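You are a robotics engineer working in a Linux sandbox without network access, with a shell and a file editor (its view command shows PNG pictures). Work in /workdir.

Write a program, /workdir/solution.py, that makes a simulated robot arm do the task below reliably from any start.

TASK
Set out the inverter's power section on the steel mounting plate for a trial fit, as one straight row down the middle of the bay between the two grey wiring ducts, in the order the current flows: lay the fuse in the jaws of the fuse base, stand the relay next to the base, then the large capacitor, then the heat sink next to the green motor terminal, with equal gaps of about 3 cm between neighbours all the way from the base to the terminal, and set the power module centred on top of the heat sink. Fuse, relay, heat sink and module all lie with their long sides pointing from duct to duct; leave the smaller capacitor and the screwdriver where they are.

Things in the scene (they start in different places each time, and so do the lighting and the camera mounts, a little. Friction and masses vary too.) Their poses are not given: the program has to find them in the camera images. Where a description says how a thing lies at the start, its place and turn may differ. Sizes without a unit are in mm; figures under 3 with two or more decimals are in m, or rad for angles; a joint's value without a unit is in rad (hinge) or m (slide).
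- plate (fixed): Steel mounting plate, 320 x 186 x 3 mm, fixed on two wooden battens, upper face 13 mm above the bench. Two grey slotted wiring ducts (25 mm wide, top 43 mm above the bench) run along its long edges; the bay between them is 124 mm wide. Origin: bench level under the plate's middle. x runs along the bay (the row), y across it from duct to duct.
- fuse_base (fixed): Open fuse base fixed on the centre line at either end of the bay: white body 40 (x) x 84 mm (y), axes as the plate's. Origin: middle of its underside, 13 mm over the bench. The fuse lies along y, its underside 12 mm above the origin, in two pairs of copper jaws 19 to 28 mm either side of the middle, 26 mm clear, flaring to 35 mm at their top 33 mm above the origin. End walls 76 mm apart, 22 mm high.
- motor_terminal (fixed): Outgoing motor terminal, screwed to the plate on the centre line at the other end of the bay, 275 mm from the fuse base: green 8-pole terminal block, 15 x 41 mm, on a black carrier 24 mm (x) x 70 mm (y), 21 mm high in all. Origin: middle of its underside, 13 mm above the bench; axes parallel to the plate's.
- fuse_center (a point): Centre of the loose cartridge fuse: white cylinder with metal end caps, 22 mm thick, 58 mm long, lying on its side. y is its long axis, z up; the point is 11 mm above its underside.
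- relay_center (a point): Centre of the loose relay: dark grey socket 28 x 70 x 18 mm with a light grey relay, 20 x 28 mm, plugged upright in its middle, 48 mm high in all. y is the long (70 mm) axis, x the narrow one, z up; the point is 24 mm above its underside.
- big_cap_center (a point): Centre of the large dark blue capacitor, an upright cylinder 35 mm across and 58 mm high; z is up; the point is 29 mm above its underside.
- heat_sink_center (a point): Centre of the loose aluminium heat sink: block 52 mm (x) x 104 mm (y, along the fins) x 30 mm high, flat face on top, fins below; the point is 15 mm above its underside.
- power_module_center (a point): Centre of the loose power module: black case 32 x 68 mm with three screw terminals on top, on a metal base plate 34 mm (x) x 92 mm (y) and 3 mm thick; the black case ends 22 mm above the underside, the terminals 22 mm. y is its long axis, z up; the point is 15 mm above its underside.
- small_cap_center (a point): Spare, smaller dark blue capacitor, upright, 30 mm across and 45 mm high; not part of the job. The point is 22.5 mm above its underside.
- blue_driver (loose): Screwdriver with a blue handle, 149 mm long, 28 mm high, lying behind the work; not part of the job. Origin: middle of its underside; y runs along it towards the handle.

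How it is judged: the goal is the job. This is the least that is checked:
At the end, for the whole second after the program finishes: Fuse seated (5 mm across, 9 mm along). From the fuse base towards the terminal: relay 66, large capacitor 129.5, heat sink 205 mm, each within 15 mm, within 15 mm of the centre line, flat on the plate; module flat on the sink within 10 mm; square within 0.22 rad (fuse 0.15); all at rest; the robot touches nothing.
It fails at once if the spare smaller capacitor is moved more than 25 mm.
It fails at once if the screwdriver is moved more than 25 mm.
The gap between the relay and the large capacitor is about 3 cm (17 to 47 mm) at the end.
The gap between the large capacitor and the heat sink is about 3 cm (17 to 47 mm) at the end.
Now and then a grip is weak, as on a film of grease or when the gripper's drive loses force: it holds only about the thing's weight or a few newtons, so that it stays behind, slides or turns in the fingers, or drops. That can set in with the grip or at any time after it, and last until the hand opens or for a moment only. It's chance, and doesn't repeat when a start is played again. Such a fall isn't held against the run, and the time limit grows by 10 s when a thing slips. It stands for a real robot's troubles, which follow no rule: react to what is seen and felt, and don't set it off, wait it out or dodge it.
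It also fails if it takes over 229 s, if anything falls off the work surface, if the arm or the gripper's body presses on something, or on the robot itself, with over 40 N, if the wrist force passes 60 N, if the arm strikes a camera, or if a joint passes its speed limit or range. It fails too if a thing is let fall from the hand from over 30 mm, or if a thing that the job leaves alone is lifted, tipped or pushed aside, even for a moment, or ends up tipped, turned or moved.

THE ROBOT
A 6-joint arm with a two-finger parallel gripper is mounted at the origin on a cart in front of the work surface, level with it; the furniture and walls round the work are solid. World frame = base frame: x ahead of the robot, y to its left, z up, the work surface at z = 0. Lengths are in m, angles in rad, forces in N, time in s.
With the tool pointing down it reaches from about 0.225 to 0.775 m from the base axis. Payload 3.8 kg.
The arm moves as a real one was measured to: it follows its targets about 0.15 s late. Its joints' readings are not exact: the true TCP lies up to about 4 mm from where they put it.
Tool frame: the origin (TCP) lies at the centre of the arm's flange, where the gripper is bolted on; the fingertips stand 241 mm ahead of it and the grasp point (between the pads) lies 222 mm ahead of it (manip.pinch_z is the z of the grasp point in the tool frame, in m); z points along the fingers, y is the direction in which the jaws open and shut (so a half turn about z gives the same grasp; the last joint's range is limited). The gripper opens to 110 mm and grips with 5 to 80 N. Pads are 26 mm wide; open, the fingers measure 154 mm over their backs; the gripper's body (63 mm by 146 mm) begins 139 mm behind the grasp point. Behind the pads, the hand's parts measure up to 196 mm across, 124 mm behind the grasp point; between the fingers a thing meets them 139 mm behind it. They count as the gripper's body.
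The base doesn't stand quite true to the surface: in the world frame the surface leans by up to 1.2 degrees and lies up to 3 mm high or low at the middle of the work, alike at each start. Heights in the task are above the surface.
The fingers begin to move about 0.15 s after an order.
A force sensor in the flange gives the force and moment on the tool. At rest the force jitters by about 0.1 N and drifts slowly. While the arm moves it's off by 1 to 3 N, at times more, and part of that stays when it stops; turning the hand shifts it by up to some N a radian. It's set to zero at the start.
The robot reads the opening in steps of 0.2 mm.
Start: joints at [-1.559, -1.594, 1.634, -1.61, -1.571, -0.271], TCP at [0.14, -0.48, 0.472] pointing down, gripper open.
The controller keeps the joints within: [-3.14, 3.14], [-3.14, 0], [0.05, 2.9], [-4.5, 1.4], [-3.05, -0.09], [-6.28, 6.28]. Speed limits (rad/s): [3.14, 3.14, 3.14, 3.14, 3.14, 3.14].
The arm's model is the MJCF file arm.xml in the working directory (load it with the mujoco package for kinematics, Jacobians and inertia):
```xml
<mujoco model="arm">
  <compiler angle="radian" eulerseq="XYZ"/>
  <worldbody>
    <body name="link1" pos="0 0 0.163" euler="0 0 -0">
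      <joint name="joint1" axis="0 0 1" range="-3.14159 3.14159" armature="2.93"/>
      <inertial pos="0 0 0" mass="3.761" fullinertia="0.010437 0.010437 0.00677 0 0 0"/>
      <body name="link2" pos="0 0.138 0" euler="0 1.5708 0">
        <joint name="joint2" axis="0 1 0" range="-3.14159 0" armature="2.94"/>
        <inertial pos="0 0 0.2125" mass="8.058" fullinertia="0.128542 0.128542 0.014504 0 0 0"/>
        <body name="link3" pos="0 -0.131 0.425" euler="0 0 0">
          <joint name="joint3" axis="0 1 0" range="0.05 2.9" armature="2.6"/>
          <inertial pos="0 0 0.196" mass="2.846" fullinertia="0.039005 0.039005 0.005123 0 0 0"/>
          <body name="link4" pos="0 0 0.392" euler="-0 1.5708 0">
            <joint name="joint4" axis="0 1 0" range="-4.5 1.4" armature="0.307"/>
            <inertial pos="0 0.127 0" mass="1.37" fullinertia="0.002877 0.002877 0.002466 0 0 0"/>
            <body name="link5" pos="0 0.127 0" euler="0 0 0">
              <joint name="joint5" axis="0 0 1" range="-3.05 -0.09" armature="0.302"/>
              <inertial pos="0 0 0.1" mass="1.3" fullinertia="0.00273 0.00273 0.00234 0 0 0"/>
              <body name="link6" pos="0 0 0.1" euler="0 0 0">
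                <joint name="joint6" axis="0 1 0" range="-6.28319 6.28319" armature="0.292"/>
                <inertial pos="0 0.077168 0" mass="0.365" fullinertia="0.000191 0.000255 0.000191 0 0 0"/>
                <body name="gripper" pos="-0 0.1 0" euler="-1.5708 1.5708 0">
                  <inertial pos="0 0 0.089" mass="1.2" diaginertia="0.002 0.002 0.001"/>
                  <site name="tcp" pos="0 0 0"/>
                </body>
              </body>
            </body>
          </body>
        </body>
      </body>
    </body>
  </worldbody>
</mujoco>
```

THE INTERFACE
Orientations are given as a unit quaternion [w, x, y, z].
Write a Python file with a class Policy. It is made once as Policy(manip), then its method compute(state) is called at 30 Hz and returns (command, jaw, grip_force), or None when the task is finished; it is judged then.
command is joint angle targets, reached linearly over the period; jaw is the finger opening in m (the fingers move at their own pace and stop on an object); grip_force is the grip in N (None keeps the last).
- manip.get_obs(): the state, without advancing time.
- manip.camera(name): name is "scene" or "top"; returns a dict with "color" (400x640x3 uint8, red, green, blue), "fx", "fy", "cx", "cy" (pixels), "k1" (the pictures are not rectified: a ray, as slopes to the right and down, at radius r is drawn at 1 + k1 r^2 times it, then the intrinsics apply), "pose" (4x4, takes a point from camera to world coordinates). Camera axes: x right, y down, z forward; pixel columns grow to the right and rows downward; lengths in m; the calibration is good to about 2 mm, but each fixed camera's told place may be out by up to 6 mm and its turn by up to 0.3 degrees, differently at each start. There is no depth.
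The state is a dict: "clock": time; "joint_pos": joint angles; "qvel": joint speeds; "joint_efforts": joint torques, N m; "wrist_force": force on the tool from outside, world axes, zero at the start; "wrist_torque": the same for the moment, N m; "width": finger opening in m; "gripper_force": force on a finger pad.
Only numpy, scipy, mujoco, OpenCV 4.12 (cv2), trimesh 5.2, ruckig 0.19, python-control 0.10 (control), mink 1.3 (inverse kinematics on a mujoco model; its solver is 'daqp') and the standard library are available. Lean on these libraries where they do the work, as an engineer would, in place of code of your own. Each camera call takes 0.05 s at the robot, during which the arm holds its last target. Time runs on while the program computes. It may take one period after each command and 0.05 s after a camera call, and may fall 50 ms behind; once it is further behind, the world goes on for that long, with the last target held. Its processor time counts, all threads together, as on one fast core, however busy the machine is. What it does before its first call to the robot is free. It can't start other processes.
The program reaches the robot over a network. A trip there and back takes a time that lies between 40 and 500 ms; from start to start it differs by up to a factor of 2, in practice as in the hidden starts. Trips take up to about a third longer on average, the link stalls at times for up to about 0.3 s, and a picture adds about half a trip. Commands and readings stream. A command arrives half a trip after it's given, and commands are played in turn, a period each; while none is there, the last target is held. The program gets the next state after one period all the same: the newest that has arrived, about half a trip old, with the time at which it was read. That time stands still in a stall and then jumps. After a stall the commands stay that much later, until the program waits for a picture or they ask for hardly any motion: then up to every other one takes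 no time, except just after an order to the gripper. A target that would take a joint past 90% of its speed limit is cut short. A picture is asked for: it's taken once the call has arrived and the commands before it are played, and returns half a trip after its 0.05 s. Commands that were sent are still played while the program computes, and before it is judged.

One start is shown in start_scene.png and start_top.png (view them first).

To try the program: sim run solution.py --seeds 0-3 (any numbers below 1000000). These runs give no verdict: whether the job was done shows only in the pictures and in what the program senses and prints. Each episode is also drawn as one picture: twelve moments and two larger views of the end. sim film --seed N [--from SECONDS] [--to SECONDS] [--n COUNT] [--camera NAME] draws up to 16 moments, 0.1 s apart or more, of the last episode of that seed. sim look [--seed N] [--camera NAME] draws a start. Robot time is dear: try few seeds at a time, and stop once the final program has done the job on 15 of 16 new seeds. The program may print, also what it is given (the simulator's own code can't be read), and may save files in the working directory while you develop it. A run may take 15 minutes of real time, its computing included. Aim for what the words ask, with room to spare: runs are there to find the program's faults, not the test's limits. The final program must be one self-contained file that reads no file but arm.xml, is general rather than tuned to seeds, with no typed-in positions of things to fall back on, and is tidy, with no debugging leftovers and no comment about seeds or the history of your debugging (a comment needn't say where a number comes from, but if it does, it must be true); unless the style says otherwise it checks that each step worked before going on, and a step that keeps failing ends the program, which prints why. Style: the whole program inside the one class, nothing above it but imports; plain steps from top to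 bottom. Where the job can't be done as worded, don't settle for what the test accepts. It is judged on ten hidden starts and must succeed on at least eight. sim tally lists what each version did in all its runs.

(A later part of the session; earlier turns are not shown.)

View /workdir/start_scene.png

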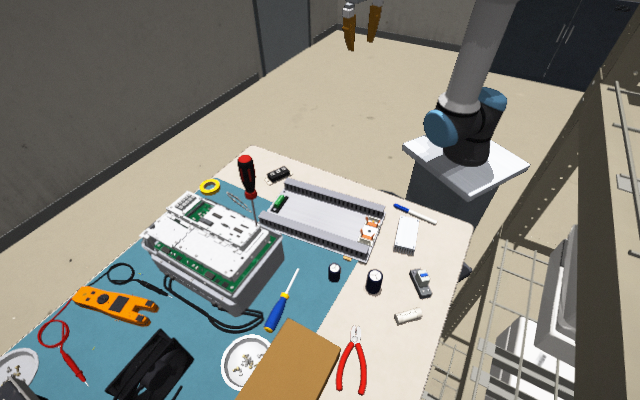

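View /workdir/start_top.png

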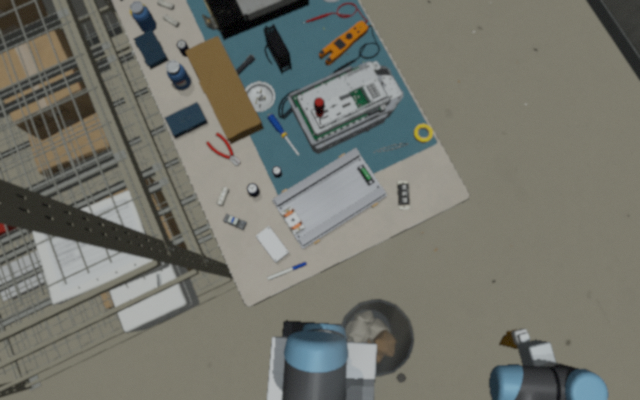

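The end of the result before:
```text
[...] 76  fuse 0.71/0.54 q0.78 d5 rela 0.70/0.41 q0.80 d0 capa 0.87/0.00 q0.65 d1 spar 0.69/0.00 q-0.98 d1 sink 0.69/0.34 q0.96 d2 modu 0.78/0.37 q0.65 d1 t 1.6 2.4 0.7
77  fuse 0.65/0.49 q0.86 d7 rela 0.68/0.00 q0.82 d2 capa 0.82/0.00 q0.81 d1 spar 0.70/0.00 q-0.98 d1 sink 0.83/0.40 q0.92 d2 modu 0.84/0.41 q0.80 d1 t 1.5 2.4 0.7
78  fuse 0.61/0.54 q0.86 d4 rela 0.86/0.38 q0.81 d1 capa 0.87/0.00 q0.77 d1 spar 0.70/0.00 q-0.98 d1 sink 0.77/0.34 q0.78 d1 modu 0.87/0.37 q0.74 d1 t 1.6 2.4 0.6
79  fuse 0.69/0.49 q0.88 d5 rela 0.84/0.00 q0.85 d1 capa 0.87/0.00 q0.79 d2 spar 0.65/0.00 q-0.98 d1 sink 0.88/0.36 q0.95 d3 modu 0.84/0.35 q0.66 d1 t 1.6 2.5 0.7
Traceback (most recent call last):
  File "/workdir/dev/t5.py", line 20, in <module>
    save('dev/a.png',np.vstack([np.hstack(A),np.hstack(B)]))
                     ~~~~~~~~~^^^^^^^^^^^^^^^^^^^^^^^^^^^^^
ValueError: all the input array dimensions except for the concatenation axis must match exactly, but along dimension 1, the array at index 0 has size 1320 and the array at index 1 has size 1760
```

```bash
cd /workdir; cat >> dev/rep.py <<'E'
def crop(p,c,shape,P,f=8,r=18,line=True):
    x,y=p.project(c,P[:3,3]).astype(int)-r;im=cv2.resize(np.pad(c['color'],((0,60),(0,60),(0,0)))[y:y+2*r,x:x+2*r],None,fx=f,fy=f,interpolation=cv2.INTER_CUBIC)
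    for s in shape if line else []: cv2.polylines(im,[cv2.convexHull((((p.project(c,p.apply(P,s['points']))-[x,y]+.5)*f-.5)*16).astype(np.int32))],True,(255,0,0),1,cv2.LINE_AA,4)
    return im
def grid(A,n):
    A=list(A)+[A[0]*0]*(-len(A)%n);return np.vstack([np.hstack(A[i:i+n]) for i in range(0,len(A),n)])
E
cat > dev/t6.py <<'E'
from rep import *
O=pickle.load(open('data/off.pkl','rb'))
save('dev/a.png',grid([np.vstack(O[s][:2]) for s in (15,22,45,58,20,59)],3))
R=pickle.load(open('data/run_2676357.pkl','rb'));A=[]
for i in range(3):
    p,_,_=restore(R,i);f=p.match_near
    def g(c,sh,*a):
        s,P=f(c,sh,*a);print(s);A.append(crop(p,c[0],sh,P));A.append(crop(p,{**c[0],'color':(c[0]['image']*200).astype(np.uint8)},sh,a[0]));return s,P
    p.match_near=g;p.sight_hand()
save('dev/b.png',grid(A,6))
E
python dev/t6.py
```

View /workdir/dev/a.png

View /workdir/dev/b.png

```text
0.12063649296760559
0.4475034475326538
0.48379799723625183
```

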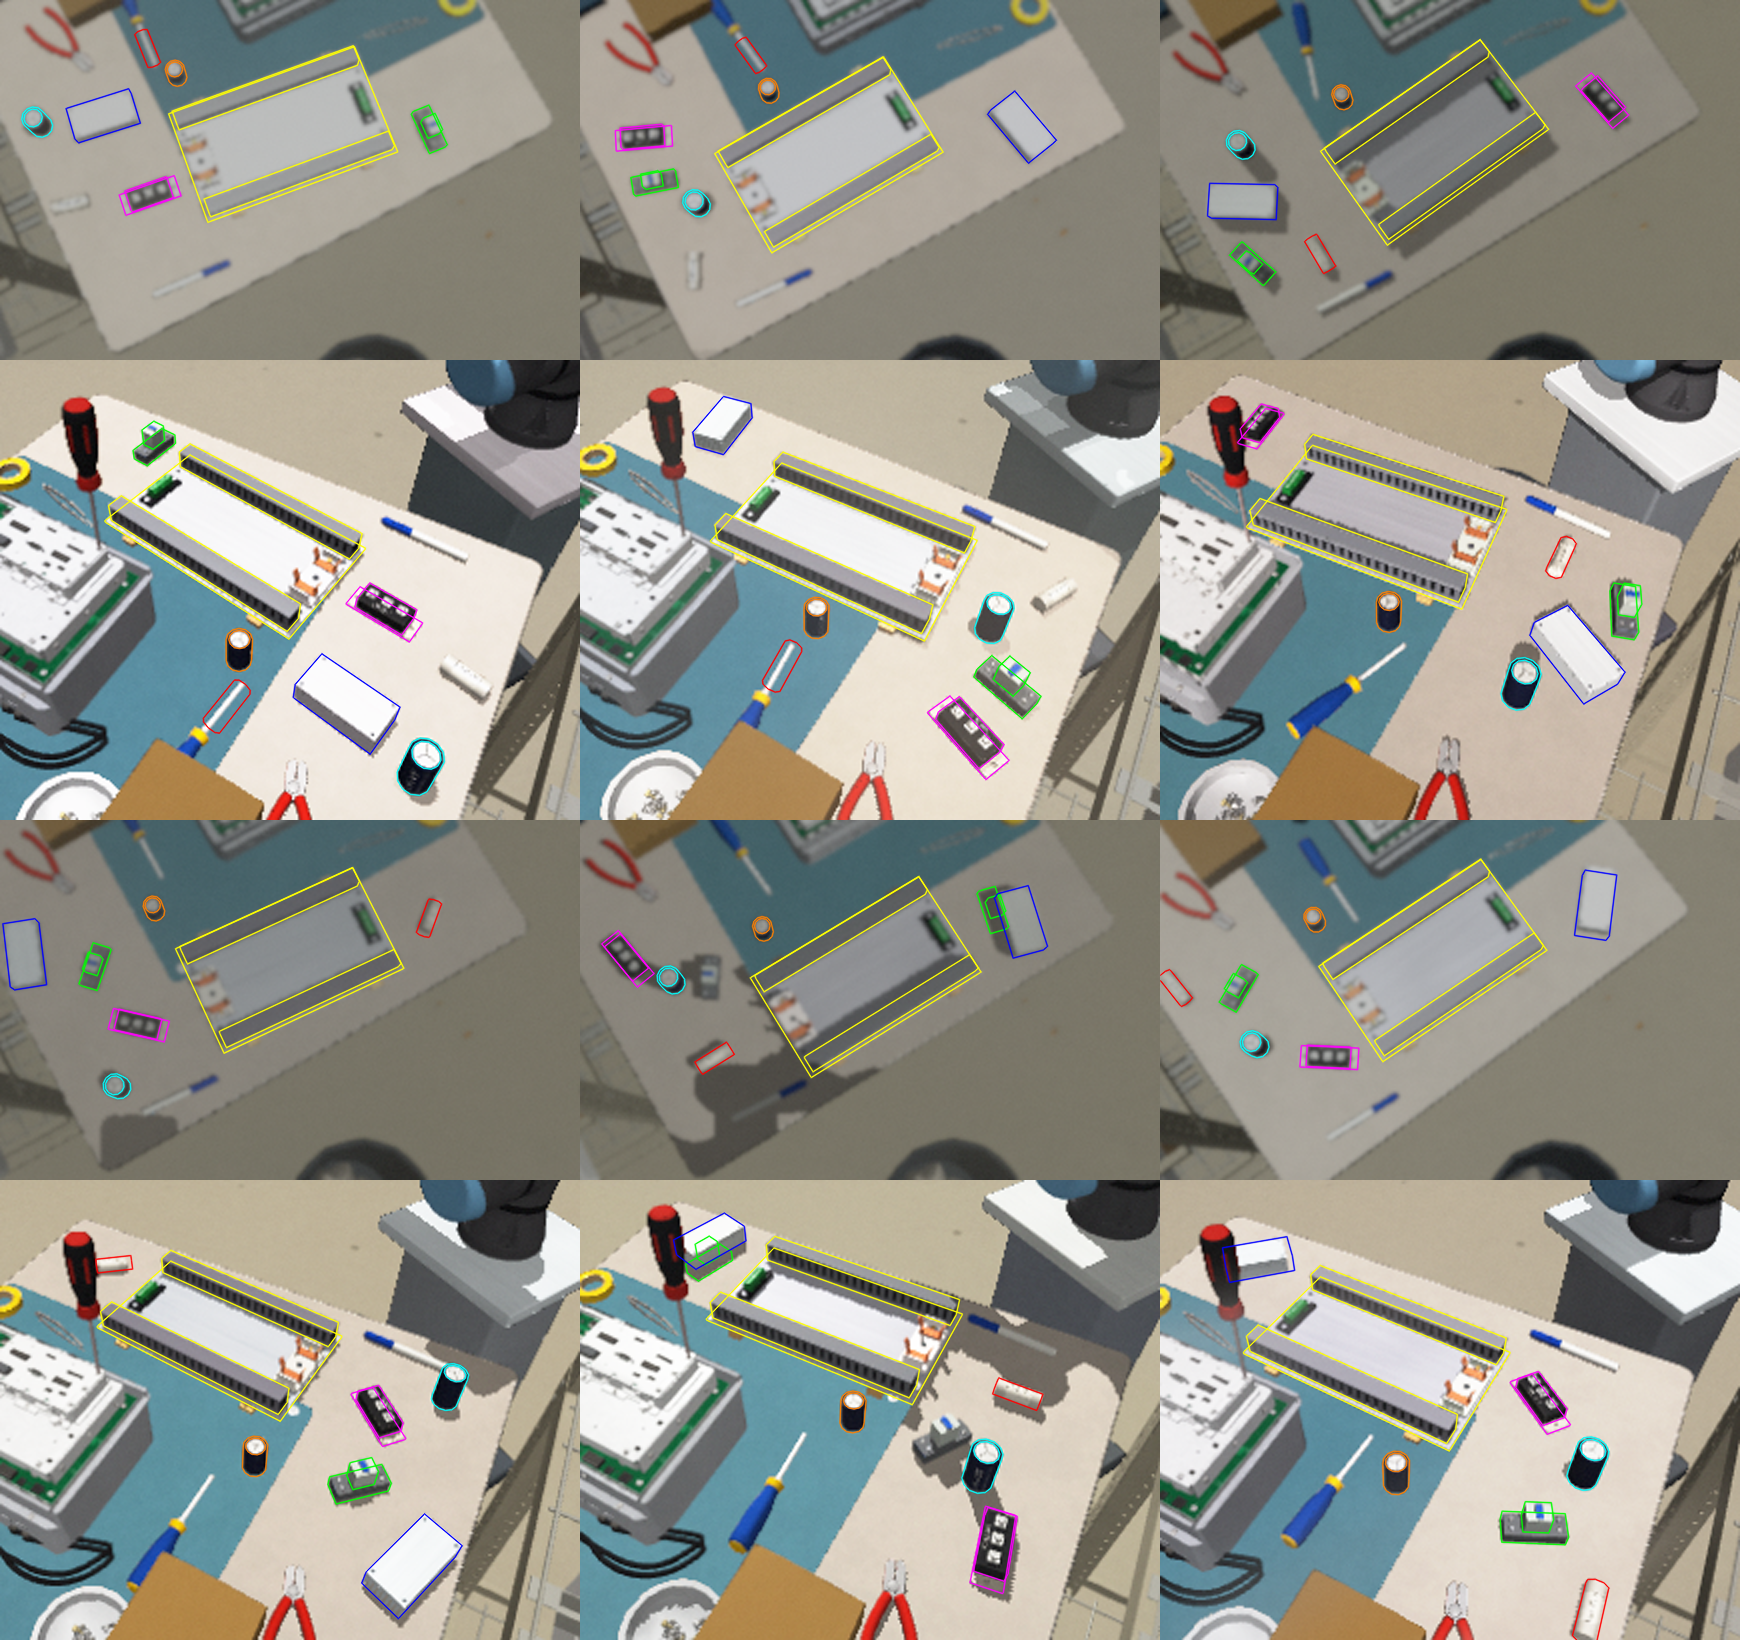

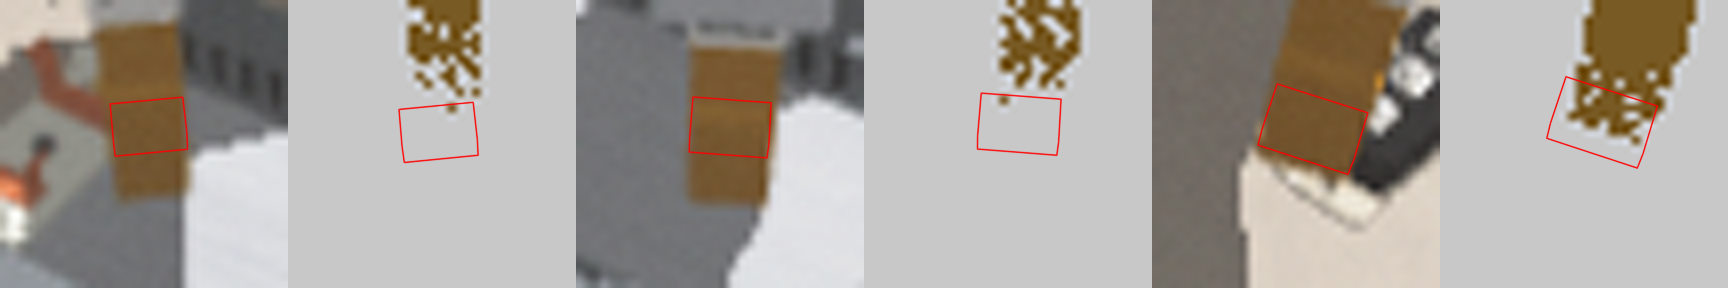

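```bash
cd /workdir; PYTHONPATH=dev python - <<'E'
from ed import *
rep('''        brown = shape[0]["colour"]
        hue = scene["image"] / (scene["image"].sum(-1, keepdims=True) + 1e-3) - brown / brown.sum()
        plain = np.where(np.linalg.norm(hue, axis=-1, keepdims=True) < 0.075, brown, 1).astype(np.float32)
''','''        red, green, blue = cv2.split(scene["image"])
        brown = (blue < 0.76 * green) & (0.66 * red < green) & (green < red)
        plain = np.where(brown[..., None], shape[0]["colour"], 1).astype(np.float32)
''')
meth('find_parts','''
    def find_parts(self):
        """Share out the likely places among the parts so that no two overlap."""
        options = [self.likely_places(name) for name in self.loose]
        clash = {(a, i, b, j) for a, b in itertools.combinations(range(len(options)), 2)
                 for (i, (_, first)), (j, (_, second)) in itertools.product(*map(enumerate, (options[a], options[b])))
                 if self.distance(self.apply(first, self.skin[self.loose[a]]),
                                  [(self.shape[self.loose[b]], second)]) < 0.008}
        choices = [choice for choice in itertools.product(*(range(len(places)) for places in options))
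                   if not any((*a, *b) in clash for a, b in itertools.combinations(enumerate(choice), 2))]
        if not choices:
            raise RuntimeError("the parts cannot be told apart")
        choice = max(choices, key=lambda choice: sum(places[i][0] for places, i in zip(options, choice)))
        for name, places, i in zip(self.loose, options, choice):
            score, self.pose[name] = places[i]
            if score < 0.4:
                raise RuntimeError(f"the {name} is not to be seen")
        return options

    def likely_places(self, name):
        """The four best scores and poses for a part standing on the bench beside the plate."""
        shape = self.shape[name]
        turns = self.turns(1 if name in ("capacitor", "spare") else 12, np.pi)
        spots = self.work_area(0.003, self.drop(name))
        local = self.apply(np.linalg.inv(self.pose["plate"]), spots)
        spots = spots[(abs(local[:, 0]) > 0.17) | (abs(local[:, 1]) > 0.103)]
        score = self.match(self.cams["top"], shape, turns, spots)

        # A true match must also beat the explanation that it is bare bench, lit or in shadow.
        cams = [{**cam, "empty": cam["image"].mean(-1, keepdims=True).clip(0.55, 1.03).repeat(3, -1)}
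                for cam in self.cams.values()]
        places = []
        for _ in range(14):
            i, j = np.unravel_index(score.argmax(), score.shape)
            score[np.linalg.norm(spots - spots[i], axis=1) < 0.025] = -1
            match, pose = self.match_near(cams, shape, self.frame(spots[i]) @ turns[j], 0.008, (-0.15, 0, 0.15))
            places.append((match + 0.4 * self.evidence(name, pose, cams)[1], pose))
        return sorted(places, key=lambda place: -place[0])[:4]
''')
rep('def evidence(self, name, pose):','def evidence(self, name, pose, cams):')
rep('''        for cam in self.cams.values():
            window, seen = self.view(''','''        for cam in cams:
            window, seen = self.view(''')
rep('self.evidence(name, free)','self.evidence(name, free, cams)');rep('self.evidence(name, flat)','self.evidence(name, flat, cams)')
rep('''        hidden = (near < 9) & (self.depth(cam, others, window) < near - 0.004)
''','''        hidden = cam["blind"][window] | (near < 9) & (self.depth(cam, others, window) < near - 0.004)
''')
rep('''        cam["image"] = cam["color"] / cam["white"]
''','''        cam["image"] = cam["color"] / cam["white"]

        # A red and black tool handle stands up in front of the work; nothing behind it can be seen.
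        red = cv2.blur(cam["image"] @ np.float32([0.46, -1, 0]), (2, 2)) > 0.01
        handle = cv2.morphologyEx(cv2.dilate(red.astype(np.uint8), np.ones((5, 9))), cv2.MORPH_CLOSE, np.ones((31, 1)))
        cam["blind"] = (handle > 0) & (name == "scene")
''')
rep("s.evidence(n, s.pose[n])","s.evidence(n, s.pose[n], s.cams.values())",'dev/wrap.py')
rep("p.evidence(n,p.pose[n])","p.evidence(n,p.pose[n],p.cams.values())",'dev/off.py')
rep("im=cv2.resize(c['color'][y0","im=cv2.resize(np.where(c['blind'][...,None],c['color']//2+np.uint8([0,100,0]),c['color'])[y0",'dev/off.py')
rep("c=dict(c);c['image']=c['color']/c['white']","c=dict(c);c['image']=c['color']/c['white'];c.setdefault('blind',np.zeros((400,640),bool))",'dev/rep.py')
E
python dev/t5.py data/run_2676357.pkl 2>&1| sed -n 5,7p;python dev/off.py "range(80)" | sort -n > data/off.txt; cat > dev/sum.py <<'E'
import re,numpy as np
L=open('/workdir/data/off.txt').read().splitlines();print(L[0])
for n in 'fuse rela capa spar sink modu'.split():
    r=[(int(l.split()[0]),*map(float,m.groups())) for l in L if (m:=re.search(n+r' ([\d.-]+)/([\d.-]+) q([\d.-]+) d(\d+)',l))]
    print(n,len(r),'minscore',min(x[1] for x in r),'\n  margin',sorted(r,key=lambda x:x[1]-x[2])[:5],'\n  q',sorted(r,key=lambda x:x[3])[:3],'\n  d',sorted(r,key=lambda x:-x[4])[:4])
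E
python dev/sum.py; python dev/t6.py
```

View /workdir/dev/a.png

```text
[ 0.132  0.718  1.063  0.071 -0.737 -1.781 -0.983  0.925 -1.326 -0.148 -0.659  0.714  0.193  0.881  0.156  0.743  1.459  0.587 -0.415 -0.45  -0.146  0.172  0.104 -0.811 -0.182  0.    -0.601 -0.054 -0.485  0.134  0.463
 -0.634 -0.024  0.169  0.54   1.06   0.346  0.48   0.221  0.014]
[[0.88, 0.79, 0.77, 0.66], [0.71, 0.16, 0.16, 0.16], [0.86, 0.56, 0.16, 0.1], [0.83, 0.81, 0.16, 0.09], [1.21, 0.78, 0.62, 0.2], [0.81, 0.22, 0.17, 0.13]]
0  fuse 0.87/0.00 q0.83 d0 rela 0.71/0.17 q0.86 d2 capa 0.87/0.00 q0.70 d3 spar 0.79/0.00 q-0.98 d0 sink 1.21/0.00 q0.92 d1 modu 0.81/0.18 q0.72 d2 t 1.5 3.1 0.6
fuse 72 minscore 0.4 
  margin [(76, 0.69, 0.92, 0.87, 4.0), (73, 0.74, 0.75, 0.67, 1.0), (57, 0.55, 0.53, 0.8, 2.0), (45, 0.71, 0.67, 0.73, 11.0), (13, 0.67, 0.63, 0.86, 1.0)] 
  q [(2, 0.83, 0.36, 0.6, 2.0), (54, 0.47, 0.33, 0.67, 1.0), (56, 0.84, 0.7, 0.67, 2.0)] 
  d [(45, 0.71, 0.67, 0.73, 11.0), (22, 0.69, 0.0, 0.82, 10.0), (70, 0.75, 0.0, 0.76, 8.0), (77, 0.75, 0.51, 0.86, 8.0)]
rela 72 minscore 0.56 
  margin [(20, 0.59, 0.44, 0.74, 2.0), (68, 0.66, 0.42, 0.85, 1.0), (48, 0.69, 0.44, 0.8, 2.0), (55, 0.64, 0.34, 0.82, 1.0), (31, 0.69, 0.37, 0.79, 2.0)] 
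  q [(20, 0.59, 0.44, 0.74, 2.0), (21, 0.79, 0.34, 0.78, 2.0), (45, 0.64, 0.0, 0.78, 1.0)] 
  d [(60, 0.56, 0.11, 0.84, 4.0), (46, 0.78, 0.32, 0.82, 3.0), (56, 0.68, 0.0, 0.86, 3.0), (65, 0.71, 0.12, 0.87, 3.0)]
capa 72 minscore 0.58 
  margin [(29, 0.58, 0.0, 0.59, 3.0), (5, 0.97, 0.32, 0.78, 2.0), (55, 0.83, 0.18, 0.64, 2.0), (31, 0.89, 0.24, 0.72, 3.0), (78, 1.01, 0.32, 0.76, 1.0)] 
  q [(60, 0.77, 0.0, 0.58, 2.0), (29, 0.58, 0.0, 0.59, 3.0), (37, 0.85, 0.0, 0.6, 2.0)] 
  d [(0, 0.87, 0.0, 0.7, 3.0), (2, 1.0, 0.12, 0.8, 3.0), (20, 0.91, 0.0, 0.74, 3.0), (29, 0.58, 0.0, 0.59, 3.0)]
spar 72 minscore 0.62 
  margin [(78, 0.85, 0.44, -0.98, 1.0), (5, 0.83, 0.41, -0.98, 2.0), (31, 0.78, 0.35, -0.98, 0.0), (12, 0.87, 0.38, -0.98, 1.0), (55, 0.8, 0.28, -0.98, 1.0)] 
  q [(52, 0.8, 0.0, -0.99, 0.0), (60, 0.62, 0.0, -0.99, 1.0), (68, 0.67, 0.0, -0.99, 1.0)] 
  d [(37, 0.77, 0.0, -0.98, 3.0), (1, 0.81, 0.0, -0.98, 2.0), (2, 0.89, 0.0, -0.98, 2.0), (5, 0.83, 0.41, -0.98, 2.0)]
sink 72 minscore 0.41 
  margin [(63, 0.41, 0.41, 0.87, 44.0), (22, 0.43, 0.0, 0.73, 4.0), (20, 1.07, 0.55, 0.93, 3.0), (16, 0.56, 0.0, 0.63, 4.0), (73, 1.05, 0.41, 0.92, 1.0)] 
  q [(16, 0.56, 0.0, 0.63, 4.0), (12, 0.96, 0.0, 0.67, 3.0), (22, 0.43, 0.0, 0.73, 4.0)] 
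  d [(63, 0.41, 0.41, 0.87, 44.0), (16, 0.56, 0.0, 0.63, 4.0), (18, 1.05, 0.17, 0.95, 4.0), (22, 0.43, 0.0, 0.73, 4.0)]
modu 72 minscore 0.59 
  margin [(66, 0.62, 0.31, 0.52, 1.0), (34, 0.59, 0.17, 0.56, 0.0), (41, 0.73, 0.31, 0.59, 1.0), (35, 0.67, 0.24, 0.59, 1.0), (2, 0.7, 0.25, 0.72, 2.0)] 
  q [(66, 0.62, 0.31, 0.52, 1.0), (34, 0.59, 0.17, 0.56, 0.0), (69, 0.77, 0.22, 0.58, 1.0)] 
  d [(56, 0.7, 0.0, 0.76, 3.0), (0, 0.81, 0.18, 0.72, 2.0), (2, 0.7, 0.25, 0.72, 2.0), (3, 0.73, 0.19, 0.68, 2.0)]
0.6413151621818542
0.6836718320846558
0.6540204882621765
```

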